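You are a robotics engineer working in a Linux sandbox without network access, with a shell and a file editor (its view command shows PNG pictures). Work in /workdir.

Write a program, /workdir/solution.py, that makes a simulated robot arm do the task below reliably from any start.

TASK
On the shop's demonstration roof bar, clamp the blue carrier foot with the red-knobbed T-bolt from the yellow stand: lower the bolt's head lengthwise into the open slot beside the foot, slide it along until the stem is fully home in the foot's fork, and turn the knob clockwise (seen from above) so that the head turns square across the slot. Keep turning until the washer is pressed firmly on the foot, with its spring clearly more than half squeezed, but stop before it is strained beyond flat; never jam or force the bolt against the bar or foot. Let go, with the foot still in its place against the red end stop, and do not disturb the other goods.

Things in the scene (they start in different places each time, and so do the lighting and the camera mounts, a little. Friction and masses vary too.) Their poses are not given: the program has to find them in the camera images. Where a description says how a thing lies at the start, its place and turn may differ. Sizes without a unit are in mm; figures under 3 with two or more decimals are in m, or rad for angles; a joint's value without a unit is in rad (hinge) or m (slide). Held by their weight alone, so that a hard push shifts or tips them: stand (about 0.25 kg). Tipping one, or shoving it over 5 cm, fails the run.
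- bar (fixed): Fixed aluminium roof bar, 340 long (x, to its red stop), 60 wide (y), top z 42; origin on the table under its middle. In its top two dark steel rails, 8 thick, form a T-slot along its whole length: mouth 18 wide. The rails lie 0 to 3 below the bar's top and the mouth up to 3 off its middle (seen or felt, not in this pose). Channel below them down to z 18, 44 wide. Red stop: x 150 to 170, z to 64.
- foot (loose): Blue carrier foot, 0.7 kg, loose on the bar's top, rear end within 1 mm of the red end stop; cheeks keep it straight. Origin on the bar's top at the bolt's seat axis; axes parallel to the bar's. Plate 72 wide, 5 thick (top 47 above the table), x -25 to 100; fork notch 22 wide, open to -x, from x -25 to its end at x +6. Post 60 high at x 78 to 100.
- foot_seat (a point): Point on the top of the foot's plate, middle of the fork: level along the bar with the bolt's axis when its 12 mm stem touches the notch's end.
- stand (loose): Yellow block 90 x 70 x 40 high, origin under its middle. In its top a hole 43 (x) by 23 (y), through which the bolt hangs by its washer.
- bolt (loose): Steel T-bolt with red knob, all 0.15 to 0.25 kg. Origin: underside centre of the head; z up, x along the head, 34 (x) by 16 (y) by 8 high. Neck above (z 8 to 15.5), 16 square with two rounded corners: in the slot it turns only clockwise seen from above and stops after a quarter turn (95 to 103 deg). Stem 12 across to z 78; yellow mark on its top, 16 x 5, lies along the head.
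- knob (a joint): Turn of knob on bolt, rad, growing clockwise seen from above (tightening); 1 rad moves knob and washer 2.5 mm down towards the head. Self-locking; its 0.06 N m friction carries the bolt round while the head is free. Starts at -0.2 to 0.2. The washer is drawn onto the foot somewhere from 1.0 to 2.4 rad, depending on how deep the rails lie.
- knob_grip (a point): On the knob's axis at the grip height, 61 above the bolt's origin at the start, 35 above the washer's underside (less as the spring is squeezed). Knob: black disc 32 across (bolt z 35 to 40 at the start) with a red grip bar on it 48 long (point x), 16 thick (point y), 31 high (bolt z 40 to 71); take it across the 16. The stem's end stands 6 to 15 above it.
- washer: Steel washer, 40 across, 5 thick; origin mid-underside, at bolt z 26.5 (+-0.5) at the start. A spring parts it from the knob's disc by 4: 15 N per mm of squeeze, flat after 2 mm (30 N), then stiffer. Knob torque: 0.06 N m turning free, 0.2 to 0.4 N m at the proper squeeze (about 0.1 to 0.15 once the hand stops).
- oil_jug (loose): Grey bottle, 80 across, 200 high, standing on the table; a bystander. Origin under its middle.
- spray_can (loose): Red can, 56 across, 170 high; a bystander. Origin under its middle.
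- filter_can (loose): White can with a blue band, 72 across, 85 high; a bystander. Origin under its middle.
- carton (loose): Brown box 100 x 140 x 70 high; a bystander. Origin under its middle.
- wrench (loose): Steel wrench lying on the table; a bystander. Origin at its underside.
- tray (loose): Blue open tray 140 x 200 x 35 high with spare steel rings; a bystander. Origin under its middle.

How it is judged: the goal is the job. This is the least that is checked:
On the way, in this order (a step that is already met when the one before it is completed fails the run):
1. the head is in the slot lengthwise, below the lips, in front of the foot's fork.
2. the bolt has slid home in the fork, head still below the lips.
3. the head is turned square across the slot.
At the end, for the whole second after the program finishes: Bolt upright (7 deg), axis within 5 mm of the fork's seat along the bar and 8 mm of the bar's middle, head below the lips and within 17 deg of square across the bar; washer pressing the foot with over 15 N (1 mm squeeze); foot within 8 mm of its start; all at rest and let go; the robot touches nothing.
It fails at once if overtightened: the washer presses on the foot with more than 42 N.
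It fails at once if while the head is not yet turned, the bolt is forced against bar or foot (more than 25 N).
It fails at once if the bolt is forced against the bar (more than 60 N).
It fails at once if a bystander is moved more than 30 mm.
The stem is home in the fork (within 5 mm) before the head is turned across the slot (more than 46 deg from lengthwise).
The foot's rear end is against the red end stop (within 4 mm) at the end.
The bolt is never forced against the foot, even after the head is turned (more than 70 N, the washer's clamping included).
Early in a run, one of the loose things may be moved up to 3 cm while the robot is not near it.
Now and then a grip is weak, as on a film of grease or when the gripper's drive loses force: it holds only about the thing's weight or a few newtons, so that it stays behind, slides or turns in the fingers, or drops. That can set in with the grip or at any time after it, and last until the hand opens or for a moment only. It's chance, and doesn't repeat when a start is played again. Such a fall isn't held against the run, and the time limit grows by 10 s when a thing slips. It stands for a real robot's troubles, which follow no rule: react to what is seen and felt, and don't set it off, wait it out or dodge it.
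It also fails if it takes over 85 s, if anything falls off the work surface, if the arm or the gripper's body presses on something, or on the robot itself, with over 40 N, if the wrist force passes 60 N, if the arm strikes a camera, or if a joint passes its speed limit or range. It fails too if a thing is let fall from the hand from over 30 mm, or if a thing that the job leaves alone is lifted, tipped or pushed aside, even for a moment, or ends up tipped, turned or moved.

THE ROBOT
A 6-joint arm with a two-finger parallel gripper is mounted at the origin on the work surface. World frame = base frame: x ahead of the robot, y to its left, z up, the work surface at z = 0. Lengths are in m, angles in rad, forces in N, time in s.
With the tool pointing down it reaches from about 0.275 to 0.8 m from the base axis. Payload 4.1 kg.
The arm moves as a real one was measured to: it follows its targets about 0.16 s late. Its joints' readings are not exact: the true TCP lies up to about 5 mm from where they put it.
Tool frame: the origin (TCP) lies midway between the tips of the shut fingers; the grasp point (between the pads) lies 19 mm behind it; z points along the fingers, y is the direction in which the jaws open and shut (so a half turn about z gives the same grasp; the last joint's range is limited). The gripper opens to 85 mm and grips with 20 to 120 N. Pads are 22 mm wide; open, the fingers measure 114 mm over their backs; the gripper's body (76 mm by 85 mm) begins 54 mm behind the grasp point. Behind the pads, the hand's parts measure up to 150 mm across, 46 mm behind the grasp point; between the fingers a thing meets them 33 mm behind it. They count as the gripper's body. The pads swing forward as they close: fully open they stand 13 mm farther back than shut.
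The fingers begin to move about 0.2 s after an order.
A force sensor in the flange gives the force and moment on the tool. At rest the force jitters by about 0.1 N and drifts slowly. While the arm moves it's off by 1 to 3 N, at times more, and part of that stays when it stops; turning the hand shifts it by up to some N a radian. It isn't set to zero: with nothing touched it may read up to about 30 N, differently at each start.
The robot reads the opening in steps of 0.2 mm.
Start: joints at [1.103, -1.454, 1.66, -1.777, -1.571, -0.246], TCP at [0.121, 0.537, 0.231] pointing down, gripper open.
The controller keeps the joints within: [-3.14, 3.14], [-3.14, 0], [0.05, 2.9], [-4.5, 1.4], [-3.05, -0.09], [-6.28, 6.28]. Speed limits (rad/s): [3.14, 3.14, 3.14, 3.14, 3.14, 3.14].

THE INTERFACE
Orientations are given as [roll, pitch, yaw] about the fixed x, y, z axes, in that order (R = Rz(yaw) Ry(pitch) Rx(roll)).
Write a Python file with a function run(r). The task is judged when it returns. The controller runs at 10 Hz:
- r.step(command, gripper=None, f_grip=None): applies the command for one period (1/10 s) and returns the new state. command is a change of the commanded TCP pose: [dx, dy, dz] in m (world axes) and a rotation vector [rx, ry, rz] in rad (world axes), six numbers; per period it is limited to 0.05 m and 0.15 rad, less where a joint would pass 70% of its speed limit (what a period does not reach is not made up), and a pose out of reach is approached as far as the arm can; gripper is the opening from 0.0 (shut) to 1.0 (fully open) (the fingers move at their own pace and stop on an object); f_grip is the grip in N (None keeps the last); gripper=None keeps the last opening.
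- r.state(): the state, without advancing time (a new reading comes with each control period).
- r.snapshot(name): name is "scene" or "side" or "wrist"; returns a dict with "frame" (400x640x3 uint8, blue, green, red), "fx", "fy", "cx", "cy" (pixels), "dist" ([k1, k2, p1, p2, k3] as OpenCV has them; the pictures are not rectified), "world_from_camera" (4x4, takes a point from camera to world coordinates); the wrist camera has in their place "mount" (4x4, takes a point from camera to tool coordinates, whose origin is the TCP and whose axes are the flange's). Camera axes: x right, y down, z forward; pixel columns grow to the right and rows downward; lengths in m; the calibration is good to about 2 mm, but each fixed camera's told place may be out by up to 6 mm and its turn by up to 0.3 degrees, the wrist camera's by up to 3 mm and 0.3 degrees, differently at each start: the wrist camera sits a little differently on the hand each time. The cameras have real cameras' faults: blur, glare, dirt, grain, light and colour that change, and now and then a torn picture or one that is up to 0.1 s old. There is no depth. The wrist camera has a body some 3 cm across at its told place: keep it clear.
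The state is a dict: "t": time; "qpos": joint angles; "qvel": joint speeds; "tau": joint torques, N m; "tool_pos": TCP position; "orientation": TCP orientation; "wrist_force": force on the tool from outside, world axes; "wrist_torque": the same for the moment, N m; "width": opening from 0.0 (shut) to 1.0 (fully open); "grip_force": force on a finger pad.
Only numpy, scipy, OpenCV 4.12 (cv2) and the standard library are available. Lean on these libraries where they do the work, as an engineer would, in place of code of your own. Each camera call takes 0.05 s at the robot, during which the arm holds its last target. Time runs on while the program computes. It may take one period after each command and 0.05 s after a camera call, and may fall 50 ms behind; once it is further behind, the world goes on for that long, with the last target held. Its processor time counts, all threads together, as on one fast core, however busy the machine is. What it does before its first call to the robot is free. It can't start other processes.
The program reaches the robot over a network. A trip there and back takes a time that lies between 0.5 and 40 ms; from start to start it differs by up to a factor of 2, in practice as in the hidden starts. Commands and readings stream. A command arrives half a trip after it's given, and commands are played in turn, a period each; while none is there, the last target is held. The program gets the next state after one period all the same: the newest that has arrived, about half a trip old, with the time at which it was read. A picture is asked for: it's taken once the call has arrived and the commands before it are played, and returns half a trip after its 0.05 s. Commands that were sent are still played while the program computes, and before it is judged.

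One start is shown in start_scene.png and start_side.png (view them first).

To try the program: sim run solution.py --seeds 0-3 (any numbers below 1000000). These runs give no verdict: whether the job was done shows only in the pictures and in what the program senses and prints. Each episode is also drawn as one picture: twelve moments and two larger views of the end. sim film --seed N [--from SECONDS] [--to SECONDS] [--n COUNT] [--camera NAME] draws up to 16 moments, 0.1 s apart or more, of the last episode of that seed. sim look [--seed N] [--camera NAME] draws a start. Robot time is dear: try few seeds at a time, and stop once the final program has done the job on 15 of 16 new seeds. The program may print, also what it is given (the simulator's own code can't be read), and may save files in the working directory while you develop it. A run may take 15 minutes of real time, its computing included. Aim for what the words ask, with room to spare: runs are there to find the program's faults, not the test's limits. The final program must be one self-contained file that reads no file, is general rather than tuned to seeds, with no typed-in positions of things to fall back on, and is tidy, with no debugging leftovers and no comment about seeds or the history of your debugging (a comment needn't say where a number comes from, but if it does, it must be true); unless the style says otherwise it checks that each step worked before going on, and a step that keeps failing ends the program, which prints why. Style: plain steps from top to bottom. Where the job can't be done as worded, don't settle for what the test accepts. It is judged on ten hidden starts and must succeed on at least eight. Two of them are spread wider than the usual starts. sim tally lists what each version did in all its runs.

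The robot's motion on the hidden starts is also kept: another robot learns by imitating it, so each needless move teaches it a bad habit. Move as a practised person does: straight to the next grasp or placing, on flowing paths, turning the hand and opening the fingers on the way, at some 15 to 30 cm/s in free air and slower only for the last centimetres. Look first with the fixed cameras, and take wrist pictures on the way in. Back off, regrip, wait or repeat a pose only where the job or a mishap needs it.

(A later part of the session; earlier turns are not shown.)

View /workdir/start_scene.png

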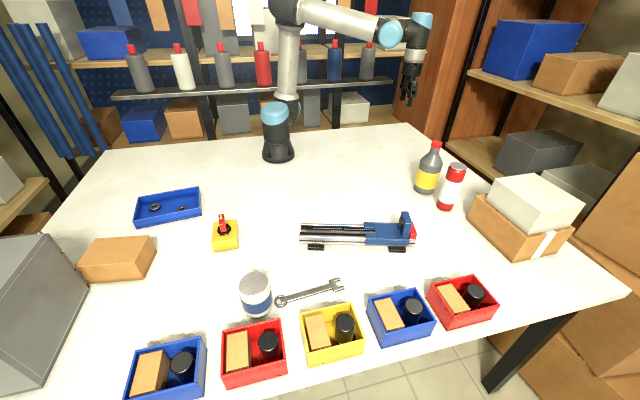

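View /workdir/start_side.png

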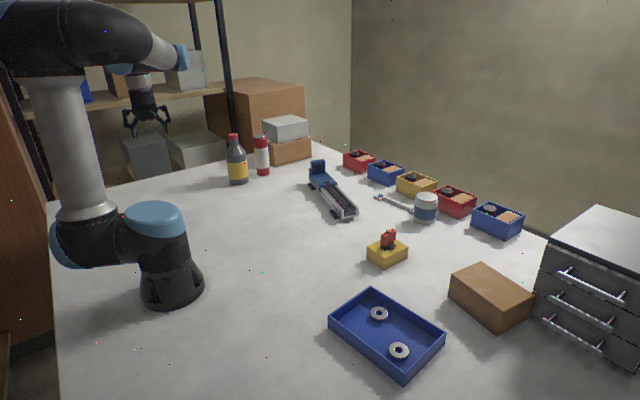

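```bash
cd /workdir && wc -l solution.py && sed -n 1,420p solution.py
```

```bash
cd /workdir && sed -n 420,900p solution.py
```

```bash
cd /workdir && cat rec.py probe.py plog.py pev.py show.py dbg2.py; ls; ls data; sim tally | tail -30
```

```text
865 solution.py
"""Clamp the carrier foot on the roof bar with the T-bolt from the stand.

The fixed cameras find the stand and the foot; the wrist camera measures the bolt and the slot on the way in.
The contacts are made by feel. The squeeze of the spring is measured as the way the knob goes down after the
washer has met the foot, because the sensor's torque about the vertical drifts too much as the hand turns.

Lengths are in m and angles in rad, except where shapes are described, which is in mm. A yaw is
anticlockwise seen from above. The bolt's height is that of its head's underside with the knob at zero.
"""
import itertools
from dataclasses import dataclass, replace

import cv2
import numpy as np
from scipy.interpolate import interp1d
from scipy.ndimage import gaussian_filter1d
from scipy.optimize import least_squares, minimize
from scipy.spatial.transform import Rotation
from scipy.stats import trim_mean

cv2.setNumThreads(1)

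MM = 1e-3
DT = 0.1
UP = np.array([0.0, 0.0, 1.0])

# Heights of the bolt.
IN_STAND = 13.5 * MM
ON_FLOOR = 18 * MM              # head on the floor of the channel
ON_FOOT = 20.5 * MM             # washer on the foot
SLIDING = 21.9 * MM             # washer above the foot, head below the deepest lips
CARRYING = 110 * MM

ENTRY = -53 * MM                # where the head goes in, from the seat along the bar
GRASP_HEIGHT = 45.5 * MM        # fingertips above the bolt's origin, clear of the knob's disc
SAG = 0.5 * MM                  # how much lower the bolt hangs than where it was gripped
DROOP = 0.006                   # how much lower than told the hand is, per m of reach
GRIP = 60.0
HALF_OPEN = 0.5

THREAD = 2.5 * MM               # per rad
LOADED_THREAD = 2.2 * MM        # per rad while the spring is squeezed and the head's contact yields
SQUEEZE = 1.62 * MM             # of the 2 mm that make the spring flat
PULL = 11.0                     # N that hold the head up against the lips
HEAD_STIFFNESS = 45e3           # N/m from the hand to the head's contact
WASHER_STIFFNESS = 11e3         # N/m from the hand through the spring to the foot
SENSOR_TO_HEAD = 0.28


class Failed(Exception):
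    """The job cannot go on."""


class Slipped(Exception):
    """The bolt is not where the hand took it, and has to be gripped afresh."""


# ---------------------------------------------------------------- geometry

def rot_z(angle):
    c, s = np.cos(angle), np.sin(angle)
    return np.array([[c, -s, 0], [s, c, 0], [0, 0, 1]])


def matrix(R, origin):
    return np.block([[R, np.reshape(origin, (3, 1))], [0, 0, 0, 1]])


def place(points, x, y, yaw, z=0.0):
    return points @ rot_z(yaw).T + (x, y, z)


def wrap(angle, period=2 * np.pi):
    return (angle + period / 2) % period - period / 2


def box(x0, x1, y0, y1, z0, z1):
    return np.array(list(itertools.product((x0, x1), (y0, y1), (z0, z1)))) * MM


def cylinder(radius, z0, z1):
    a = np.linspace(0, 2 * np.pi, 12, endpoint=False)
    return np.vstack([np.c_[radius * np.cos(a), radius * np.sin(a), np.full(12, z)] for z in (z0, z1)]) * MM


class View:
    """One or more pictures taken from the same camera pose."""

    def __init__(self, shots, pose):
        shot = shots[0]
        self.frame = shot["frame"]
        self.images = [s["frame"].astype(np.float32) for s in shots]
        self.K = np.array([[shot["fx"], 0, shot["cx"]], [0, shot["fy"], shot["cy"]], [0, 0, 1]])
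        self.dist = np.asarray(shot["dist"], float)
        self.R, self.eye = pose[:3, :3], pose[:3, 3]

    def project(self, points):
        local = (np.reshape(points, (-1, 3)) - self.eye) @ self.R
        return cv2.projectPoints(local, np.zeros(3), np.zeros(3), self.K, self.dist)[0][:, 0]

    def on_level(self, pixels, z):
        """Where the rays through the pixels meet the level z."""
        if len(pixels) == 0:
            return np.empty((0, 3))
        flat = cv2.undistortPoints(np.reshape(pixels, (-1, 1, 2)).astype(float), self.K, self.dist)[:, 0]
        rays = np.c_[flat, np.ones(len(flat))] @ self.R.T
        return self.eye + rays * ((z - self.eye[2]) / rays[:, 2:])


# ---------------------------------------------------------------- rough poses from coloured outlines

OTHER, YELLOW, RED, BLUE, DARK = range(5)

STAND = box(-45, 45, -35, 35, 0, 40)
HUB = cylinder(18, 26.5, 40)
GRIP_BAR = box(-24, 24, -8, 8, 40.5, 71.5)
PLATE = box(-25, 100, -36, 36, 35, 47)
POST = box(78, 100, -24, 24, 47, 102)
STOP = box(100, 120, -30, 30, 42, 64)
RAILS = box(-220, -25, -22, 22, 41, 42)


def colour_labels(frame):
    """Label each pixel with its colour, after balancing the colours on the pale table."""
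    image = cv2.GaussianBlur(frame, (0, 0), 0.8)
    some = image[::6, ::6].reshape(-1, 3).astype(float)
    grey = some.mean(1)
    pale = some[(grey >= np.percentile(grey, 60)) & (some.max(1) < 250)]
    white = np.median(pale, axis=0) + 1 if len(pale) > 50 else np.full(3, 250.0)
    h, s, v = cv2.split(cv2.cvtColor(cv2.transform(image, np.diag(white.min() / white)), cv2.COLOR_BGR2HSV))
    labels = np.zeros(h.shape, np.uint8)
    labels[v < 0.5 * white.min()] = DARK
    labels[(h >= 21) & (h <= 40) & (s > 70) & (v > 25)] = YELLOW
    labels[((h <= 8) | (h >= 168)) & (s > 70) & (v > 0.08 * white.min())] = RED
    labels[(h >= 98) & (h <= 125) & (s > 50) & (v > 0.12 * white.min())] = BLUE
    return labels


def spots(view, labels, colour, least_area, z):
    """The middles, within the arm's reach, of the patches of a colour, taken to lie at the level z."""
    _, _, stats, centres = cv2.connectedComponentsWithStats((labels == colour).astype(np.uint8))
    points = view.on_level(centres[1:][stats[1:, cv2.CC_STAT_AREA] >= least_area], z)
    return [p[:2] for p in points if p[0] > 0 and 0.25 < np.hypot(p[0], p[1]) < 0.85]


def overlap(view, labels, parts):
    """How much more (up to 1) convex parts, painted in order, have their colours than their surroundings."""
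    pixels = view.project(np.vstack([points for points, _ in parts])).clip(-2000, 2000)
    low = np.maximum(pixels.min(0).astype(int) - 5, 0)
    high = np.minimum(pixels.max(0).astype(int) + 6, labels.shape[::-1])
    if np.any(high - low < 3):
        return 0.0
    seen = labels[low[1]:high[1], low[0]:high[0]]
    drawn = np.zeros_like(seen)
    corners = np.round((pixels - low) * 16).astype(np.int32)
    for part, (_, colour) in zip(np.split(corners, np.cumsum([len(points) for points, _ in parts])), parts):
        cv2.fillConvexPoly(drawn, cv2.convexHull(part), colour, shift=4)
    near = cv2.dilate(drawn, np.ones((11, 11), np.uint8)) > 0
    counts = np.bincount((seen * 5 + drawn)[near], minlength=25).reshape(5, 5)
    hits, area = counts.diagonal(), counts.sum(0)
    shares = hits / (area + 1) - (counts.sum(1) - hits) / (counts.sum() - area + 1)
    colours = list({colour for _, colour in parts} - {OTHER})
    return float(np.average(shares[colours], weights=np.sqrt(area[colours]) + 1e-6))


def fit_outline(views, model, guesses, steps, tries=1):
    """Refine the most promising guessed poses of a model on all views. Returns the best and its overlap."""
    def misfit(pose):
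        parts = model(pose)
        return -np.mean([overlap(view, labels, parts) for view, labels in views])

    fits = [minimize(misfit, start, method="Nelder-Mead",
                     options={"initial_simplex": np.vstack([start, start + np.diag(steps)]),
                              "maxfev": 18 * len(steps)})
            for start in np.array(sorted(guesses, key=misfit)[:tries])]
    return max(((fit.x, -fit.fun) for fit in fits), key=lambda fit: fit[1], default=(None, 0.0))


def stand_model(pose):
    x, y, yaw, knob_yaw = pose
    return [(place(STAND, x, y, yaw), YELLOW), (place(HUB, x, y, 0, IN_STAND), OTHER),
            (place(GRIP_BAR, x, y, knob_yaw, IN_STAND), RED)]


def foot_model(pose):
    return [(place(PLATE, *pose), BLUE), (place(POST, *pose), BLUE)]


def bar_model(pose):
    return [(place(RAILS, *pose), DARK), (place(STOP, *pose), RED)] + foot_model(pose)


# ---------------------------------------------------------------- fine poses from edges

# Contrasts, as weights of blue, green and red, that fall when stepping outwards over an edge.
REDNESS, YELLOWNESS, BLUENESS, DARKNESS, ANY = (0, -1, 1), (-1, 1, 0), (1, 0, -1), (-0.4, -0.4, -0.4), (0, 0, 0)
LUMA = np.float32((0.114, 0.587, 0.299))


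def edge(start, end, inward, contrast, pieces=1):
    """A straight edge cut into pieces, each as four rows: start, end, a point inside, contrast."""
    cuts = np.linspace(start, end, pieces + 1)
    return np.array([[a * MM, b * MM, ((a + b) / 2 + inward) * MM, contrast] for a, b in zip(cuts, cuts[1:])])


def moved(edges, R, origin):
    return np.concatenate([edges[:, :3] @ R.T + origin, edges[:, 3:]], axis=1)


def box_outline(low, high, eye, contrast, rounding, piece):
    """The edges that outline a box with rounded corners for a camera at eye."""
    centre, half = np.add(low, high) / 2, np.subtract(high, low) / 2
    edges = []
    for (i, j, k), sj, sk in itertools.product(((0, 1, 2), (1, 2, 0), (2, 0, 1)), (-1, 1), (-1, 1)):
        along, corner = np.eye(3)[i], sj * np.eye(3)[j] + sk * np.eye(3)[k]
        sight = eye - centre - corner * half
        length = half[i] - rounding - 0.7
        if (sj * sight[j] > 0) != (sk * sight[k] > 0) and length > 1:
            out = np.cross(along, sight)
            out *= np.sign(out @ corner) / np.linalg.norm(out)
            middle = centre + corner * (half - rounding) + out * rounding
            pieces = max(1, round(2 * length / piece))
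            edges.append(edge(middle - along * length, middle + along * length, -out, contrast, pieces))
    return np.vstack(edges)


PAD_EDGES = np.vstack([e for s in (-1, 1) for e in (
    edge((9.45, s * 44, -13), (9.45, s * 48.5, -13), (-1, 0, 0), DARKNESS, 2),
    edge((7, s * 42.9, -13), (-6, s * 42.9, -13), (0, s, 0), DARKNESS, 2),
    edge((-9.45, s * 42.45, -19), (-9.45, s * 42.45, -39), (0, s, 0), DARKNESS, 2))])
WASHER_FRONT, WASHER_REAR = (
    np.vstack([moved(edge((19.9, -1.8, z), (19.9, 1.8, z), (-1, 0, 0), ANY), rot_z(np.radians(s * a)), 0)
               for a in angles for s in (-1, 1)]) for z, angles in ((26.5, (30, 45, 60)), (31.5, (100, 115, 130))))
HEAD_EDGES = np.vstack([edge((17, -7, z), (17, 7, z), (-1, 0, 0), ANY, 2) for z in (0, 8)]
                       + [edge((17, s * 8, 0.5), (17, s * 8, 7.5), (0, -s, 0), ANY) for s in (-1, 1)]
                       + [edge((17, s * 8, 8), (13, s * 8, 8), (0, -s, 0), ANY) for s in (-1, 1)])
FORK_EDGES = np.vstack([edge((6, -9, 47), (6, 9, 47), (1, 0, 0), BLUENESS, 2)] + [e for s in (-1, 1) for e in (
    edge((-25, s * 13, 47), (-25, s * 34, 47), (1, 0, 0), BLUENESS, 2),
    edge((-23, s * 36, 47), (22, s * 36, 47), (0, -s, 0), BLUENESS, 4))])


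def edge_strengths(view, edges, reach, fine=False):
    """The contrast across each edge, averaged along it, at offsets of up to reach pixels.

    Colour is the surer sign of an edge, but the cameras resolve brightness more finely: fine uses both.
    """
    start, end, inside = view.project(edges[:, :3]).reshape(-1, 3, 2).transpose(1, 0, 2)
    normal = (end - start)[:, ::-1] * (1, -1)
    normal *= (np.sign(np.sum(normal * (start - inside), 1)) / np.linalg.norm(normal, axis=1))[:, None]
    offsets = np.arange(-reach - 2, reach + 2.01, 0.5)
    grid = np.linspace(start, end, 16, axis=1)[:, :, None] + normal[:, None, None] * offsets[:, None]
    grid = grid.reshape(-1, len(offsets), 2).astype(np.float32)
    profiles = np.array([cv2.remap(image, grid, None, cv2.INTER_LINEAR, borderMode=cv2.BORDER_REPLICATE)
                         .reshape(len(edges), 16, -1, 3).mean(1) for image in view.images])
    fall = -2 * gaussian_filter1d(profiles, 1.3, axis=2, order=1)[:, :, 4:-4]
    colour, brightness = (s / (s.max(1, keepdims=True) + 1.5) for s in (
        np.einsum("inmc,nc->inm", fall, edges[:, 3]).clip(0).mean(0), np.abs(fall @ LUMA).mean(0)))
    share = (0.4 if fine else 1.0) * edges[:, 3].any(1)[:, None]
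    strength = share * colour + (1 - share) * brightness
    middle = (start + end) / 2
    strength[np.any((middle < 6) | (middle > np.array(view.frame.shape[1::-1]) - 6), axis=1)] = 0
    return middle, normal, offsets[4:-4], strength


def fit_edges(view, model, guess, spread, search):
    """Fit a model's edges to a view. Returns its parameters and the share of edges that agree.

    spread is how far each parameter may be from the guess, search how many pixels the whole may lie off.
    """
    guess = params = np.array(guess, float)
    _, normal, offsets, strength = edge_strengths(view, model(params), 1.5 * search)
    shifts = np.stack(np.meshgrid(*[np.arange(-search, search + 1)] * 2), -1).reshape(-1, 2)
    blurred = gaussian_filter1d(strength, 2.5, axis=1)
    shift = shifts[np.argmax(sum(np.interp(shifts @ n, offsets, s) for n, s in zip(normal, blurred)))]
    for reach in (5, 3, 2, 1.5):
        middle, normal, offsets, strength = edge_strengths(view, model(params), reach + np.ceil(np.hypot(*shift)),
                                                           fine=reach <= 2)
        nearness = np.exp(-((offsets - (normal @ shift)[:, None]) / reach) ** 2)
        peak = np.argmax(strength * nearness, axis=1).clip(1, len(offsets) - 2)
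        before, top, after = (strength[np.arange(len(peak)), peak + i] for i in (-1, 0, 1))
        found = offsets[peak] + 0.25 * ((after - before) / np.maximum(2 * top - before - after, 1e-6)).clip(-2, 2)
        weight = top * (top > 0.25) / 0.3

        def misses(p):
            return np.sum((view.project(model(p)[:, :2].mean(1)) - middle) * normal, 1) - found

        base = misses(params)
        slope = np.column_stack([(misses(params + nudge) - base) / 0.01 for nudge in np.diag(spread) * 0.01])
        A = np.vstack([slope * weight[:, None], np.eye(len(guess))])
        b = np.r_[base * weight, (params - guess) / spread]
        step = least_squares(lambda d: A @ d + b, np.linalg.lstsq(A, -b, rcond=None)[0], lambda d: A,
                             loss="cauchy", f_scale=0.6 * reach, ftol=1e-3, max_nfev=8).x
        params, shift = params + step * spread, np.zeros(2)
    return params, float(np.mean((np.abs(misses(params)) < 1) & (weight > 0)))


# How far the bolt's x, y, z, roll, pitch, knob yaw and knob's turn may be from their guesses.
STANDING = (0.01, 0.01, 0.01, 0.004, 0.01, 0.15, 0.15)
GRIPPED = (0.004, 0.002, 0.004, 0.004, 0.007, 0.01, 0.1)
FOLLOWED = (0.002, 0.0003, 0.002, 0.001, 0.001, 0.002, 0.03)
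SLID = (0.004, 0.001, 0.006, 0.004, 0.06, 0.01, 0.03)


def fit_bolt(view, guess, spread, head_shows=False):
    """Fit the bolt's x, y, z, roll, pitch, knob yaw and the knob's clockwise turn on the bolt."""
    held = spread is not STANDING
    eye = (view.eye - guess[:3]) @ rot_z(guess[5]) / MM
    bar = box_outline((-24, -8, 40.5), (24, 8, 71.5), eye, REDNESS, 1.2, 12)
    if held:
        x, _, z = bar[:, :2].mean(1).T / MM
        bar = bar[(x > 12) | ((x < -12) & (z > 65))]
    on_knob = np.vstack([bar, WASHER_FRONT] if held else [bar, WASHER_FRONT, WASHER_REAR])
    on_stem = box_outline((-8, -2.5, 78), (8, 2.5, 81), eye @ rot_z(guess[6]), YELLOWNESS, 0.1, 5)
    if head_shows:
        on_stem = np.vstack([on_stem, HEAD_EDGES])

    def model(p):
        R = rot_z(p[5]) @ Rotation.from_rotvec((p[3], p[4], 0)).as_matrix()
        return np.vstack([moved(on_knob, R, p[:3]), moved(on_stem, R @ rot_z(p[6]), p[:3] + UP * THREAD * p[6])])

    return fit_edges(view, model, guess, np.array(spread), 10 if held else 15)


def knob_turn(view, x, y, z, knob_yaw):
    """The knob's clockwise turn on the bolt, roughly, from the direction of the yellow mark."""
    grid = np.stack(np.meshgrid(np.arange(-16, 16.1, 0.5), np.arange(-6.5, 6.6, 0.5), 83.0), -1) * MM
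    pixels = view.project(place(grid, x, y, knob_yaw, z)).reshape(*grid.shape[:2], 2).astype(np.float32)
    yellow = cv2.GaussianBlur(cv2.remap(view.images[0], pixels, None, cv2.INTER_LINEAR) @ np.float32(YELLOWNESS),
                              (0, 0), 1)
    m = cv2.moments((yellow > np.mean(np.percentile(yellow, (35, 92)))).astype(np.uint8))
    return 1.1 + wrap(np.arctan2(2 * m["mu11"], m["mu20"] - m["mu02"]) / 2 - 1.1, np.pi)


ACROSS = np.linspace(-16, 16, 321) * MM
MOUTH_OFFSETS = np.linspace(-3.6, 3.6, 145) * MM


def mouth_evidence(view, fork, clear_from):
    """For each of MOUTH_OFFSETS, how clearly the bright edges of the two rails show there."""
    def ridges(x0, x1):
        grid = np.stack(np.broadcast_arrays(np.arange(x0, x1, 0.5 * MM)[:, None], ACROSS[::40], 40.5 * MM), -1)
        pixels = view.project(place(grid, *fork)).reshape(*grid.shape[:2], 2)
        pixels = interp1d(ACROSS[::40], pixels, axis=1)(ACROSS).astype(np.float32)
        strip = cv2.remap(view.images[0] @ LUMA, pixels, None, cv2.INTER_CUBIC)
        return -16 * gaussian_filter1d(trim_mean(strip, 0.1), 4, order=2).clip(None, 0)

    before_fork = ridges(np.clip(clear_from, -70 * MM, -32 * MM), -27 * MM)
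    lines = np.where(np.abs(ACROSS) < 9.8 * MM, (before_fork + ridges(-23 * MM, 3 * MM)) / 2, before_fork)
    return sum(np.log1p(np.interp(MOUTH_OFFSETS + side, ACROSS, lines)) for side in (-9 * MM, 9 * MM))


# ---------------------------------------------------------------- the robot

class Robot:
    """The arm with its hand pointing down. A pose is the fingertips' x, y, z and the hand's yaw."""

    SCALE = np.array([1, 1, 1, 0.2])        # a rad of turn counts as 0.2 m of way
    ACCELERATION = 0.7

    def __init__(self, r):
        self.r = r
        self.state = r.state()
        self.target = np.r_[self.state["tool_pos"], self.state["orientation"][2]]
        self.velocity = np.zeros(4)
        self.mount = None
        self.holding = False
        self.no_load = np.zeros(3)

    def pose(self):
        return np.r_[self.state["tool_pos"], self.target[3] + wrap(self.state["orientation"][2] - self.target[3])]

    def opening(self):
        return self.state["width"] * 85 * MM

    def step(self, shift=(0, 0, 0), turn=0.0, **grip):
        self.state = self.r.step([*shift, 0, 0, turn], **grip)
        self.target = self.target + (*shift, turn)
        self.velocity = np.r_[shift, turn] / DT
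        if self.holding and not 10.5 * MM < self.opening() < 17.5 * MM:
            raise Slipped(f"the fingers stand {self.opening() / MM:.0f} mm apart")

    def glide(self, goal, speed=0.28, within=1e-5, **grip):
        """Move towards a pose. The speed left on coming within the given way flows into the next move."""
        gain = self.ACCELERATION * DT
        while (far := np.linalg.norm(left := (goal - self.target) * self.SCALE)) > within:
            pace = min(speed, far / DT, np.sqrt(2 * self.ACCELERATION * far + gain ** 2 / 4) - gain / 2)
            now = self.velocity * self.SCALE
            change = left / far * pace - now
            change *= min(1, 1.5 * gain / (np.linalg.norm(change) + 1e-9))
            move = (now + change) / self.SCALE * DT
            self.step(move[:3], move[3], **grip)

    def force(self):
        """The force on the bolt. Sideways it is taken from the moments, which drift far less as the hand turns."""
        moment = self.state["wrist_torque"] / SENSOR_TO_HEAD
        return np.array([-moment[1], moment[0], self.state["wrist_force"][2]]) - self.no_load

    def tare(self, share=1.0):
        self.no_load = self.no_load + share * self.force()

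    def give(self, direction, slack=0.7):
        """A shift that yields to the sideways force along a direction."""
        force = self.force() @ direction
        return direction * np.sign(force) * max(abs(force) - slack, 0) * 0.03 * MM

    def look(self):
        """A wrist picture and its view in the world."""
        tool = matrix(Rotation.from_euler("xyz", self.state["orientation"]).as_matrix(), self.state["tool_pos"])
        shot = self.r.snapshot("wrist")
        return shot, View([shot], tool @ self.mount)

    def in_hand(self, shots):
        """Wrist pictures as a view in the hand's frame: origin at the fingertips, x to the camera's side, z up."""
        return View(shots, np.diag([1, -1, -1, 1]) @ self.mount)


@dataclass
class Bolt:
    """The bolt standing upright somewhere."""
    x: float
```

```text
    x: float
    y: float
    z: float
    knob_yaw: float
    turn: float = 0.0           # of the knob on the bolt, clockwise
    sure: bool = True           # its height is known from what it rests on


@dataclass
class Hold:
    """The bolt in the hand."""
    fit: np.ndarray             # as fit_bolt gives it, in the hand's frame
    drop: float                 # from the fingertips down to the bolt
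    turn: float
    sure: bool

    def axis(self):
        """Where the bolt's axis is in the hand, at the height of the rails and the fork."""
        return np.array([self.fit[0] + 25 * MM * self.fit[4], self.fit[1] - 5 * MM * self.fit[3], 0])


@dataclass
class Bar:
    """The foot's seat and the slot under it, and the knob's yaw that clamps it, once that is known."""
    x: float
    y: float
    yaw: float
    mouth: float = 0.0
    clamped_yaw: float = None

    def axes(self):
        return rot_z(self.yaw).T

    def local(self, point):
        return self.axes() @ (np.asarray(point) - (self.x, self.y, 0))

    def has_in_slot(self, bolt):
        along, across, z = self.local((bolt.x, bolt.y, bolt.z))
        return -0.22 < along < 0.01 and abs(across) < 0.012 and z < 31 * MM

    def hand_pose(self, hold, along, z):
        """The hand's pose that puts the bolt at a height and a place along the slot, its head lengthwise."""
        yaw = self.yaw - hold.turn
        point = place(np.array([along, self.mouth, z + hold.drop]), self.x, self.y, self.yaw)
        return np.r_[point - rot_z(yaw) @ hold.axis(), yaw]

    def bolt_place(self, hold, pose):
        """Where the held bolt is in the bar's frame for a pose of the hand."""
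        return self.local(pose[:3] + rot_z(pose[3]) @ hold.axis() - UP * hold.drop)


# ---------------------------------------------------------------- looking

def calibrate_wrist_camera(robot):
    """Correct the wrist camera's mount by where it sees the open fingers."""
    for _ in range(4):
        shot = robot.r.snapshot("wrist")
        error, agree = fit_edges(View([shot], shot["mount"]), lambda p: moved(PAD_EDGES, rot_z(p[3]), p[:3]),
                                 np.zeros(4), np.array([0.003, 0.003, 0.003, 0.005]), 14)
        if agree > 0.7:
            robot.mount = np.linalg.inv(matrix(rot_z(error[3]), error[:3])) @ shot["mount"]
            return
    print("The fingers are not seen clearly: using the wrist camera's mount as told.")
    robot.mount = shot["mount"]


def fixed_views(robot):
    shots = [robot.r.snapshot(name) for name in ("scene", "side")]
    return [(View([shot], shot["world_from_camera"]), colour_labels(shot["frame"])) for shot in shots]


def survey(robot):
    """Find the bolt in its stand and the foot on its bar with the fixed cameras."""
    for _ in range(4):
        views = fixed_views(robot)
        guesses = [(*p, a, a) for view in views for p in spots(*view, YELLOW, 80, 22 * MM)
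                   for a in np.arange(6) * np.pi / 6]
        stand, stand_overlap = fit_outline(views, stand_model, guesses, (0.006, 0.006, 0.25, 0.25))
        guesses = [(*(p - 0.05 * rot_z(a)[:2, 0]), a) for p in spots(*views[0], BLUE, 150, 52 * MM)
                   for a in np.arange(16) * np.pi / 8]
        foot, foot_overlap = fit_outline(views, bar_model, guesses, (0.008, 0.008, 0.15), tries=2)
        if stand_overlap > 0.4 and foot_overlap > 0.28:
            # Of the equal yaws, take the one that leaves the last joint room for all the turning.
            roomy = np.arctan2(foot[1], foot[0]) + 2.2
            bar = Bar(foot[0], foot[1], roomy + wrap(foot[2] - roomy))
            return Bolt(stand[0], stand[1], IN_STAND, bar.yaw + wrap(stand[3] - bar.yaw, np.pi)), bar
    raise Failed("the fixed cameras do not find the stand and the foot")


def sight_bolt(robot, near, heights):
    """Find the bolt, upright at one of the heights, in a wrist picture. None if it is not near the given one."""
    _, view = robot.look()
    labels = colour_labels(view.frame)
    red = cv2.morphologyEx((labels == RED).astype(np.uint8), cv2.MORPH_OPEN, np.ones((3, 3), np.uint8))
    labels[cv2.morphologyEx(red, cv2.MORPH_CLOSE, np.ones((45, 15), np.uint8)) > 0] = RED    # bridges the stem
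    best, most = None, 0.55
    for z in heights:
        guesses = [(*p, near.knob_yaw + a) for p in spots(view, labels, RED, 150, z + 60 * MM)
                   for a in (-0.5, 0, 0.5) if np.hypot(*(p - (near.x, near.y))) < 0.07]
        pose, cover = fit_outline([(view, labels)], lambda p: [(place(GRIP_BAR, *p, z), RED)], guesses,
                                  (0.004, 0.004, 0.2))
        if cover > 0.45:
            x, y, yaw = pose
            fit, agree = fit_bolt(view, np.array([x, y, z, 0, 0, yaw, knob_turn(view, x, y, z, yaw)]), STANDING)
            if agree > most:
                best, most = Bolt(*fit[:3], *fit[5:]), agree
    return best


def sight_slot(robot, view, bar, hold, first):
    """Update the foot's pose from a wrist view. Returns the evidence for the mouth's offset, or None."""
    guess = (bar.x, bar.y, bar.yaw)
    if first:
        guess, _ = fit_outline([(view, colour_labels(view.frame))], foot_model, [guess], (0.008, 0.008, 0.08))
    fork, agree = fit_edges(view, lambda p: moved(FORK_EDGES, rot_z(p[2]), (p[0], p[1], p[3])), (*guess, 0),
                            np.array([0.02, 0.02, 0.15, 0.008]), 14)
    if agree < 0.7:
        return None
    bar.x, bar.y, bar.yaw = fork[:3]
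    head_tip = place(hold.axis() + (17 * MM, 0, -hold.drop), *robot.pose()[[0, 1, 3, 2]])
    hidden_to = bar.local(view.on_level(view.project(head_tip), 40 * MM)[0])[0]
    return mouth_evidence(view, fork, hidden_to + 4 * MM)


def has_moved(view, before, after):
    """Whether two fits of the held bolt differ by more than their noise."""
    marks = np.array([[24, 0, 40], [0, 0, 80]]) * MM
    pixels = [view.project(Rotation.from_rotvec((p[3], p[4], 0)).apply(marks) + p[:3]) for p in (before, after)]
    return np.linalg.norm(pixels[0] - pixels[1], axis=1).mean() > 2


def follow_bolt(robot, hold, shots, spread=FOLLOWED, head_shows=True):
    """Measure the held bolt in wrist pictures. If it has slid, the hold is set anew and is no longer sure."""
    view = robot.in_hand(shots)
    fit, agree = fit_bolt(view, hold.fit, spread, head_shows)
    if agree > 0.55 and not has_moved(view, hold.fit, fit):
        return fit
    view = robot.in_hand([robot.look()[0]])
    fit, agree = fit_bolt(view, hold.fit, FOLLOWED, head_shows)
    if agree > 0.55 and not has_moved(view, hold.fit, fit):
        return fit
    guesses = [hold.fit + (0, 0, z * MM, 0, 0, 0, 0) for z in (0, -8, -16, -24, 8)]
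    fit, agree = max((fit_bolt(view, guess, SLID, head_shows) for guess in guesses), key=lambda f: f[1])
    hold.sure = False
    if agree > 0.55:
        print(f"The bolt has moved in the fingers by {(fit - hold.fit)[2] / MM:.1f} mm in height.")
        hold.fit, hold.drop = fit, hold.drop + hold.fit[2] - fit[2]
    return hold.fit


# ---------------------------------------------------------------- the steps of the job

def above(bolt, height):
    """The hand's pose at a height above where it grips the bolt."""
    return np.array([bolt.x, bolt.y, bolt.z + GRASP_HEIGHT + height, bolt.knob_yaw])


def approach_stand(robot, bolt):
    """Travel over the other goods and come down on the bolt, sighting it twice on the way."""
    robot.glide(above(bolt, 0.18), within=0.13)
    robot.glide(above(bolt, 0.085), within=0.04)
    bolt = replace(sight_bolt(robot, bolt, [IN_STAND]) or bolt, z=IN_STAND)
    robot.glide(above(bolt, 0.075), 0.22, within=0.02)
    robot.glide(above(bolt, 0), 0.17, within=0.045)
    for _ in range(4):
        if seen := sight_bolt(robot, bolt, [IN_STAND]):
            return replace(seen, z=IN_STAND)
        robot.glide(above(bolt, 0.06))
    raise Failed("the wrist camera does not find the bolt in the stand")


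def grip(robot, bolt):
    """Take the knob across its bar and measure how the bolt sits in the hand."""
    if np.hypot(*(robot.target[:2] - (bolt.x, bolt.y))) > 8 * MM:
        robot.glide(np.r_[bolt.x, bolt.y, robot.target[2], bolt.knob_yaw], 0.13, within=4 * MM)
    robot.glide(above(bolt, 0), 0.13, gripper=HALF_OPEN, f_grip=GRIP)
    for _ in range(12):
        robot.step(gripper=0.0)
        if robot.opening() < 17 * MM:
            break
    robot.holding = True
    robot.step()
    if robot.state["grip_force"] < GRIP / 4:
        raise Slipped("the fingers do not press")
    drop = robot.pose()[2] - bolt.z
    view = robot.in_hand([robot.look()[0]])
    fit, _ = fit_bolt(view, np.array([0, 0, -drop, 0, 0, 0, bolt.turn]), GRIPPED)
    return Hold(fit, drop + SAG, bolt.turn, bolt.sure)


def carry_to_slot(robot, hold, bar):
    """Lift the bolt clear and take it towards the slot, measuring its head against the passing table."""
    robot.glide(np.r_[robot.target[:2], CARRYING + hold.drop, robot.target[3]], within=0.05)
    hold.drop += DROOP * (np.hypot(bar.x, bar.y) - np.hypot(*robot.target[:2]))
    goal = bar.hand_pose(hold, -0.1, CARRYING)
    way = max(np.linalg.norm((goal - robot.target) * Robot.SCALE) - 0.05, 0)
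    shots = []
    for share in (0.8, 0.55, 0.3):
        robot.glide(goal, within=0.05 + share * way)
        shots.append(robot.look()[0])
    robot.glide(goal, within=0.05)
    hold.fit = follow_bolt(robot, hold, shots, GRIPPED)
    hold.turn = (2 * hold.fit[6] + hold.turn) / 3


def align_with_slot(robot, hold, bar):
    """Come down along the bar to just above the mouth, correcting the aim with each picture."""
    # Place along the slot, height, speed, and the way short of there at which the picture is taken.
    path = [(-0.075, 0.08, 0.25, 0.02), (-0.058, 0.064, 0.13, 0.005), (ENTRY, 0.054, 0.07, 0.002)]
    hover = (ENTRY, 0.047 if hold.sure else 0.05, 0.04, 1e-5)
    evidence, sightings = 0, 0
    for count, (along, z, speed, within) in enumerate(path + [hover] * 5):
        robot.glide(bar.hand_pose(hold, along, z), speed, within)
        shot, view = robot.look()
        seen = sight_slot(robot, view, bar, hold, first=sightings == 0)
        if seen is not None:
            evidence, sightings = evidence + seen, sightings + 1
            bar.mouth = MOUTH_OFFSETS[np.argmax(evidence)]
        if count in (1, 3):
            follow_bolt(robot, hold, [shot])
        if seen is not None and count >= 3 and sightings >= 2:
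            return
    raise Failed("the wrist camera does not find the foot's fork")


def lower_into_slot(robot, hold, bar):
    """Lower the head through the mouth, slowly where it could meet the rails. If it does, try beside."""
    across = bar.axes()[1]
    margin = 1 * MM if hold.sure else 2.5 * MM
    for beside, twist in ((0, 0), (0.8, 0), (-0.8, 0), (0, 0.04), (0, -0.04), (1.8, 0), (-1.8, 0), (2.8, 0), (-2.8, 0)):
        start = bar.hand_pose(hold, ENTRY, 42.8 * MM + margin) + (*(across * beside * MM), twist)
        robot.glide(start, 0.03)
        for share in (1, 0.5):
            robot.step(-UP * 0.5 * MM)
            robot.tare(share)
        while (z := robot.target[2] - hold.drop) > SLIDING + 1e-6 and robot.force()[2] < 4:
            pace = 0.55 * MM if z > 38.5 * MM - margin else 3 * MM
            robot.step(robot.give(across) - UP * min(pace, z - SLIDING))
        if z < 25 * MM:
            bar.mouth = bar.bolt_place(hold, robot.target)[1]
            return
        print("The head has met the rails: trying again beside.")
        robot.glide(np.r_[robot.target[:2], start[2:]], 0.03)
    raise Failed("the head does not go into the slot")


def check_hold(robot, hold):
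    follow_bolt(robot, hold, [robot.look()[0]], head_shows=False)
    if not hold.sure:
        raise Slipped("the bolt's height in the hand is not known well enough")


def slide_home(robot, hold, bar):
    """Slide the bolt along the slot until its stem presses the foot against the stop, then ease off."""
    along, across, _ = bar.axes()
    check_hold(robot, hold)
    while robot.force() @ along > -6:
        x = bar.bolt_place(hold, robot.target)[0]
        if x > 7 * MM:
            raise Slipped("the end of the fork is not felt")
        # Go slowly where the washer comes over the fork's tips, and where the stem arrives.
        if x < -44.1 * MM:
            pace = min(3 * MM, -44 * MM - x)
        elif -40.5 * MM < x < -2.6 * MM:
            pace = min(5.5 * MM, np.linalg.norm(robot.velocity[:2]) * DT + 2.5 * MM, -2.5 * MM - x)
        else:
            pace = 0.8 * MM
        robot.step(along * pace + robot.give(across))
    short = -bar.bolt_place(hold, robot.pose())[0]
    robot.step(along * ((robot.pose() - robot.target)[:3] @ along - 0.6 * MM))
    if short > 3 * MM:
        raise Slipped(f"the bolt is held up {short / MM:.0f} mm before the seat")
    check_hold(robot, hold)


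def feel_foot(robot, hold, bar):
    """Press the washer lightly on the foot. Returns the hand's height at which it just touches."""
    along, across, _ = bar.axes()
    robot.step()
    while robot.force()[2] < 4:
        if robot.target[2] - hold.drop < ON_FOOT - 2.5 * MM:
            raise Slipped("the foot is not felt under the washer")
        robot.step(robot.give(along) + robot.give(across) - UP * 0.35 * MM)
    robot.step()
    touching = robot.pose()[2] + robot.force()[2] / WASHER_STIFFNESS
    robot.step(UP * (touching + 0.5 * MM - robot.target[2]))
    return touching


def turn_knob(robot, hold, bar, angle, rise=0.0):
    """One period's clockwise turn about the bolt's axis, yielding sideways."""
    along, across, _ = bar.axes()
    orbit = (rot_z(robot.target[3]) - rot_z(robot.target[3] - angle)) @ hold.axis()
    robot.step(orbit + robot.give(along, 1.5) + robot.give(across, 1.5) + UP * rise, -angle)


def head_angle(bar, knob_yaw, turn):
    """How far the head is turned clockwise from lengthwise."""
    return 0.9 + wrap(bar.yaw - knob_yaw - turn - 0.9, np.pi)


def turn_head_across(robot, hold, bar):
    """Turn the knob until the head it carries round is square, short of where its neck wedges in the mouth."""
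    start = robot.target[3]
    goal = start - (1.53 - head_angle(bar, start, hold.turn))
    for _ in range(2):
        while (left := robot.target[3] - goal) > 1e-6:
            turn_knob(robot, hold, bar, min(left, 0.14, -robot.velocity[3] * DT + 0.05))
        yaw = robot.pose()[3]
        turn = knob_turn(robot.in_hand([robot.look()[0]]), *hold.fit[:3], 0)
        if head_angle(bar, yaw, turn) > 1.05:
            return
        print("The head has not come round: turning back and trying again.")
        while (left := start - robot.target[3]) > 1e-6:
            turn_knob(robot, hold, bar, -min(left, 0.1))
    raise Failed("the head does not turn across the slot")


def draw_head_up(robot, hold, bar):
    """Raise the bolt until its head lies against the lips."""
    for _ in range(12):
        if -robot.force()[2] > 4:
            return turn_knob(robot, hold, bar, 0.03, -0.4 * MM)
        turn_knob(robot, hold, bar, 0.0, 0.7 * MM)
    raise Slipped("the lips are not felt above the head")


def screw_down(robot, hold, bar, touching):
    """Screw the knob down, the hand following it, until the spring is squeezed by SQUEEZE.

    While the head is held up against the lips, the knob's height tells how much turn is left. After a slip
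    (touching is None) the knob is turned on to the yaw that was found before.
    """
    wanted_pull = 0.0 if touching is None else PULL
    estimates = []
    for count in range(80):
        pull = -robot.force()[2]
        if touching is not None:
            if pull > 0.7 * PULL:
                gap = robot.pose()[2] - pull / HEAD_STIFFNESS - touching
                left = max(gap, 0) / THREAD + (min(gap, 0) + SQUEEZE) / LOADED_THREAD
                estimates.append(robot.pose()[3] - left)
            elif (pull < 0.4 * PULL and count > 1) or count - len(estimates) > 6:
                raise Slipped("the pull on the knob is lost")
            if len(estimates) >= 3:
                bar.clamped_yaw = np.median(estimates[-3:])
        left = np.inf if bar.clamped_yaw is None else robot.target[3] - bar.clamped_yaw
        if left < 0.01:
            return
        angle = min(0.1, 0.03 * (count + 2), 0.025 + 0.3 * left, left)
        # At first the head still turns on to its stop, and the knob does not come down.
        thread = 0.0 if count < 2 else THREAD if left > SQUEEZE / LOADED_THREAD else LOADED_THREAD
        turn_knob(robot, hold, bar, angle, (wanted_pull - pull) * 0.018 * MM - angle * thread)
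    raise Failed("the knob does not come down")


def let_go(robot):
    """Ease the hand's pull and open the fingers."""
    ease = 0.5 * (robot.pose()[2] - robot.target[2]) if robot.holding else 0.0
    robot.holding = False
    robot.step(UP * np.clip(ease, -1 * MM, 0), gripper=HALF_OPEN)
    for _ in range(10):
        if robot.opening() > 35 * MM:
            return
        robot.step()
    raise Failed("the fingers do not open")


def find_again(robot, hold, bar, last):
    """After a slip, let go and find the bolt: below the fingers, or else where it was taken from."""
    x, y, _ = robot.pose()[:3] + rot_z(robot.pose()[3]) @ hold.axis()
    let_go(robot)
    robot.step()
    bolt = sight_bolt(robot, Bolt(x, y, 0, robot.target[3]), [17 * MM, 40 * MM])
    if bolt is None:
        robot.glide(np.r_[robot.target[:2], max(robot.target[2], 0.13), robot.target[3]], within=0.01)
        robot.glide(above(last, 0.07))
        robot.step()
        bolt = sight_bolt(robot, last, [17 * MM, 40 * MM])
    if bolt is None:
        raise Failed("the bolt has fallen over")
    if bar.has_in_slot(bolt):
        on_foot = bar.local((bolt.x, bolt.y, 0))[0] > -42 * MM
        return replace(bolt, z=ON_FOOT if on_foot else ON_FLOOR - THREAD * bolt.turn)
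    return replace(bolt, z=IN_STAND) if abs(bolt.z - IN_STAND) < 7 * MM else replace(bolt, sure=False)


def clamp(robot, bolt, hold, bar):
    """Do what is left of the job for a bolt that has just been gripped."""
    in_slot = bar.has_in_slot(bolt)
    if in_slot:
        robot.tare()
    else:
        carry_to_slot(robot, hold, bar)
        align_with_slot(robot, hold, bar)
        lower_into_slot(robot, hold, bar)
    if bar.clamped_yaw is not None:
        return screw_down(robot, hold, bar, None)
    if in_slot:
        robot.glide(np.r_[robot.target[:2], SLIDING + hold.drop, robot.target[3]], 0.02)
        robot.step()
        robot.tare()
    if not in_slot or head_angle(bar, bolt.knob_yaw, bolt.turn) < 0.4:
        slide_home(robot, hold, bar)
    touching = feel_foot(robot, hold, bar)
    turn_head_across(robot, hold, bar)
    draw_head_up(robot, hold, bar)
    screw_down(robot, hold, bar, touching)


def withdraw(robot, hold, bar):
    """Let go, rise clear of the knob, and see that the bolt stands in the seat with its head across."""
    x, y, _ = robot.pose()[:3] + rot_z(robot.target[3]) @ hold.axis()
    let_go(robot)
    top = robot.target + (0, 0, 0.07, 0)
    robot.glide(top, within=0.06)
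    bolt = sight_bolt(robot, Bolt(x, y, ON_FOOT, robot.target[3]), [ON_FOOT])
    robot.glide(top)
    if bolt is None:
        raise Failed("the bolt is not seen after letting go")
    off_seat, angle = bar.local((bolt.x, bolt.y, 0))[0], head_angle(bar, bolt.knob_yaw, bolt.turn)
    if abs(off_seat) > 5 * MM or abs(angle - np.pi / 2) > 0.35:
        raise Failed(f"the bolt ends {off_seat / MM:.1f} mm from the seat, its head at {np.degrees(angle):.0f} deg")
    print(f"Clamped: {off_seat / MM:.1f} mm from the seat, head at {np.degrees(angle):.0f} deg to the slot.")


def run(r):
    robot = Robot(r)
    try:
        calibrate_wrist_camera(robot)
        bolt, bar = survey(robot)
        bolt = approach_stand(robot, bolt)
        for _ in range(5):
            hold = Hold(np.zeros(7), GRASP_HEIGHT, bolt.turn, False)
            try:
                hold = grip(robot, bolt)
                clamp(robot, bolt, hold, bar)
                break
            except Slipped as why:
                print(f"Gripping afresh: {why}.")
                bolt = find_again(robot, hold, bar, bolt)
        else:
            raise Failed("the bolt keeps slipping")
        withdraw(robot, hold, bar)
    except Failed as why:
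        print(f"Stopped: {why}.")
```

```text

import pickle,functools
INJECT=None
class Rec:
    def __init__(s,r): s.r=r; s.log=[]; s.pics=[]; s.last=r.state(); s.cmd=np.zeros(6); s.phase=''; s.n=0; s.ev=[]; s.g=1.0; s.over=[]; s.inj=None
    def state(s): return s.r.state()
    def step(s,c,gripper=None,f_grip=None):
        s.n+=1
        if gripper is not None: s.g=gripper
        if INJECT and s.inj is None: s.inj=list(INJECT)
        if s.inj and not s.over and s.phase==s.inj[0][0] and s.n>=s.inj[0][1] and s.g==0:
            ph,n,g,d=s.inj.pop(0); s.over=[g]*d+[0.0]; print('INJECT',ph,n,g,d,'t=%.1f'%s.last['t'])
        if s.g>0: s.over=[]
        if s.over: gripper=s.over.pop(0)
        st=s.r.step(c,gripper=gripper,f_grip=f_grip); s.cmd=s.cmd+np.array(c); s.log.append(dict(st,cmd=s.cmd.copy(),phase=s.phase)); s.last=st; return st
    def snapshot(s,n):
        p=s.r.snapshot(n); s.pics.append(dict(p,name=n,before=s.last,after=s.r.state(),i=len(s.log),phase=s.phase))
        if n=='scene': s.key=int(abs(p['world_from_camera'][0,3])*1e7)
        return p
_R=[None]
def _wrap(name,phase=True):
    f=globals()[name]
    def g(*a,**k):
        R=_R[0]
        if phase: R.phase=name;R.n=0;R.ev.append(('start',name,R.last['t']))
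        out=f(*a,**k)
        if name in('fit_bolt','fit_edges','fit_outline','knob_turn','feel_foot','sight_bolt'): R.ev.append(('out',name,R.phase,len(R.pics)-1,repr(out) if name=='sight_bolt' else out))
        if name=='feel_foot': R.touch=out;print('touch err %.2f'%((out-a[1].drop-ON_FOOT)*1e3),'mouth %.2f'%(a[2].mouth*1e3),'turn %.3f'%a[1].turn,'axis',(a[1].axis()*1e3).round(2))
        if name=='screw_down' and a[3] is not None: print('end depth %.2f'%((a[3]-a[0].pose()[2]-a[0].force()[2]/HEAD_STIFFNESS)*1e3),'lag %.2f'%((a[0].pose()[3]-a[0].target[3])*2))
        return out
    globals()[name]=g
for _n in('survey','approach_stand','grip','carry_to_slot','align_with_slot','lower_into_slot','slide_home','feel_foot','turn_head_across','draw_head_up','screw_down','find_again','withdraw'): _wrap(_n)
for _n in('fit_bolt','fit_edges','fit_outline','knob_turn','sight_bolt'): _wrap(_n,False)
_run=run
def run(r):
    R=_R[0]=Rec(r)
    try: _run(R)
    finally:
        nm='data/run_%d_%d.pkl'%(R.key,len(R.log))
        print(' '.join('%s@%.1f'%(e[1][:6],e[2]) for e in R.ev if e[0]=='start'))
        pickle.dump((R.log,R.pics),open(nm,'wb')); pickle.dump(R.ev,open(nm.replace('run_','ev_'),'wb')); print(nm)

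_withdraw=withdraw
def withdraw(robot,hold,bar):
    h=robot.pose(); c=h[:3]+rot_z(h[3])@hold.axis(); ky=h[3]
    try: _withdraw(robot,hold,bar)
    except Failed as e: print('FAILED',e)
    _R[0].phase='probe'
    def touch(p,z,yaw):
        yaw=robot.target[3]+wrap(yaw-robot.target[3],np.pi)
        robot.glide(np.r_[robot.target[:2],0.112,robot.target[3]],gripper=0.0)
        robot.glide(np.r_[p[:2],0.112,yaw],gripper=0.0)
        robot.glide(np.r_[p[:2],z+0.0025,yaw],0.1)
        for i in range(4): robot.step()
        robot.tare();o=[]
        while robot.force()[2]<7 and robot.target[2]>z-0.006:
            robot.step(-UP*(0.0003 if robot.force()[2]<1.5 else 0.0001)); o.append((robot.force()[2],robot.pose()[2]))
        for i in range(2): robot.step(); o.append((robot.force()[2],robot.pose()[2]))
        o=np.array(o);o=o[o[:,0]>2];k=np.polyfit(o[:,0],o[:,1],1)
        return np.polyval(k,4)*1e3
    dz=h[2]-19*MM-hold.drop
    u=rot_z(ky)[:,0];ex,ey,_=bar.axes();s0=np.array([bar.x,bar.y,0])
    k1=touch(c+u*0.022,0.090+dz,ky+np.pi/2);k2=touch(c-u*0.022,0.090+dz,ky+np.pi/2)
    f1=touch(c+ex*0.048,0.047+dz,bar.yaw);f2=touch(s0-ex*0.05+ey*0.026,0.042+dz,bar.yaw)+5
    print('PROBE knob %.2f %.2f foot %.2f %.2f  squeeze %.2f'%(k1,k2,f1,f2,45-((k1+k2)/2-(f1+f2)/2)))
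    robot.glide(robot.target+(0,0,0.05,0))
import sys,pickle,numpy as np
np.set_printoptions(precision=2,suppress=True,linewidth=200,floatmode='fixed')
log,pics=pickle.load(open(sys.argv[1],'rb'))
t0,t1=(float(sys.argv[2]),float(sys.argv[3])) if len(sys.argv)>2 else (0,1e3)
s0=pics[0]['before']
for s in log:
  if t0<=s['t']<=t1:
    c=s0['tool_pos']+s['cmd'][:3]
    print('%.2f'%s['t'],s['tool_pos']*1e3,'err',(c-s['tool_pos'])*1e3,'yaw %.3f'%s['orientation'][2],'F',s['wrist_force']-s0['wrist_force'],'T(cNm)',100*(s['wrist_torque']-s0['wrist_torque']),'w %.1f g %.0f'%(s['width']*85,s['grip_force']))
import sys,pickle,numpy as np
np.set_printoptions(precision=2,suppress=True,linewidth=200,floatmode='fixed')
for e in pickle.load(open(sys.argv[1].replace('run_','ev_'),'rb')):
    if e[0]=='start': print('--',e[1],round(e[2],2))
    elif e[1]=='fit_bolt': print('  bolt',e[3],e[4][0][:3]*1e3,np.degrees(e[4][0][3:]),round(e[4][1],2))
    elif e[1]=='fit_edges':
        if len(e[4][0])==4: print('  edges',e[3],e[4][0]*1e3,round(e[4][1],2))
    elif e[1]=='fit_outline': print('  outline',e[3],None if e[4][0] is None else e[4][0]*1e3,round(e[4][1],2))
    elif e[1]!='sight_bolt': print('  ',e[1],e[3],e[4])
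import sys,pickle,cv2,numpy as np
log,pics=pickle.load(open(sys.argv[1],'rb'))
im=[]
for k,p in enumerate(pics):
    if p['name']=='wrist':
        f=p['frame'].copy(); cv2.putText(f,'%d t=%.1f z=%.3f'%(k,p['after']['t'],p['after']['tool_pos'][2]),(5,20),0,.6,(0,255,0),2); im.append(f)
while len(im)%3: im.append(im[0]*0)
cv2.imwrite('m.png',np.vstack([np.hstack(im[i:i+3]) for i in range(0,len(im),3)]))
exec(open('solution.py').read()); exec(open('dbg.py').read())
_fe=fit_edges; LAST={}
def fit_edges(view,model,*a):
    p,q=_fe(view,model,*a); LAST.update(view=view,edges=model(p)); return p,q
class FakeR:
    def __init__(s,P): s.P=P
    def state(s): return s.P['before']
    def snapshot(s,n): return s.P
def robot_at(pics,k):
    rb=Robot(FakeR(pics[0])); calibrate_wrist_camera(rb); r2=Robot(FakeR(pics[k])); r2.mount=rb.mount; return r2
def load(f): return pickle.load(open(f,'rb'))
arm.py
cap.py
data
dbg.py
dbg2.py
dev.py
edge.py
ex1.py
lib0.py
m.png
m2.png
main1.py
main2.py
models.py
old
pev.py
pics
pl.py
plog.py
probe.py
prof
rec.py
show.py
solution.py
start_scene.png
start_side.png
t1.py
t10.py
t11.py
t2.py
t3.py
t4.py
t5.py
t6.py
t7.py
t8.py
t9.py
vis.py
cap_11574489.pkl
cap_11579364.pkl
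cap_11631999.pkl
cap_11648624.pkl
cap_11659933.pkl
cap_11663568.pkl
cap_11695315.pkl
cap_11707454.pkl
cap_11793034.pkl
cap_11817320.pkl
cap_11825082.pkl
cap_11965065.pkl
ev_11761306_328.pkl
ev_11875039_386.pkl
run_11761306_328.pkl
run_11875039_386.pkl
version 1, cap.py: 2 runs, on seeds 0-1; peak wrist force 0 N, highest fall 0 mm, largest shift of a thing to be left alone 0 mm
version 2, cap.py: 10 runs, on seeds 2-11; peak wrist force 0 N, highest fall 0 mm, largest shift of a thing to be left alone 0 mm
version 3, dev.py: 1 runs, on seeds 2; peak wrist force 12 N, highest fall 0 mm, largest shift of a thing to be left alone 0 mm
version 4, dev.py: 5 runs, on seeds 3-7; peak wrist force 4 N, highest fall 0 mm, largest shift of a thing to be left alone 0 mm
version 5, dev.py: 4 runs, on seeds 6-9; peak wrist force 4 N, highest fall 0 mm, largest shift of a thing to be left alone 0 mm
version 6, dev.py: 2 runs, on seeds 7-8; peak wrist force 11 N, highest fall 0 mm, largest shift of a thing to be left alone 1 mm
version 7, dev.py: 4 runs, on seeds 7-10; peak wrist force 31 N, highest fall 0 mm, largest shift of a thing to be left alone 1 mm
version 8, dev.py: 3 runs, on seeds 10-12; peak wrist force 16 N, highest fall 1 mm, largest shift of a thing to be left alone 0 mm
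version 9, dev.py: 3 runs, on seeds 7-8,11; peak wrist force 22 N, highest fall 0 mm, largest shift of a thing to be left alone 1 mm
version 10, dev.py: 4 runs, on seeds 12-15; peak wrist force 19 N, highest fall 0 mm, largest shift of a thing to be left alone 0 mm
version 11, dev.py: 1 runs, on seeds 16; peak wrist force 18 N, highest fall 5 mm, largest shift of a thing to be left alone 1 mm
version 12, dev.py: 1 runs, on seeds 17; peak wrist force 12 N, highest fall 0 mm, largest shift of a thing to be left alone 1 mm
The program as it stands hasn't run.
```

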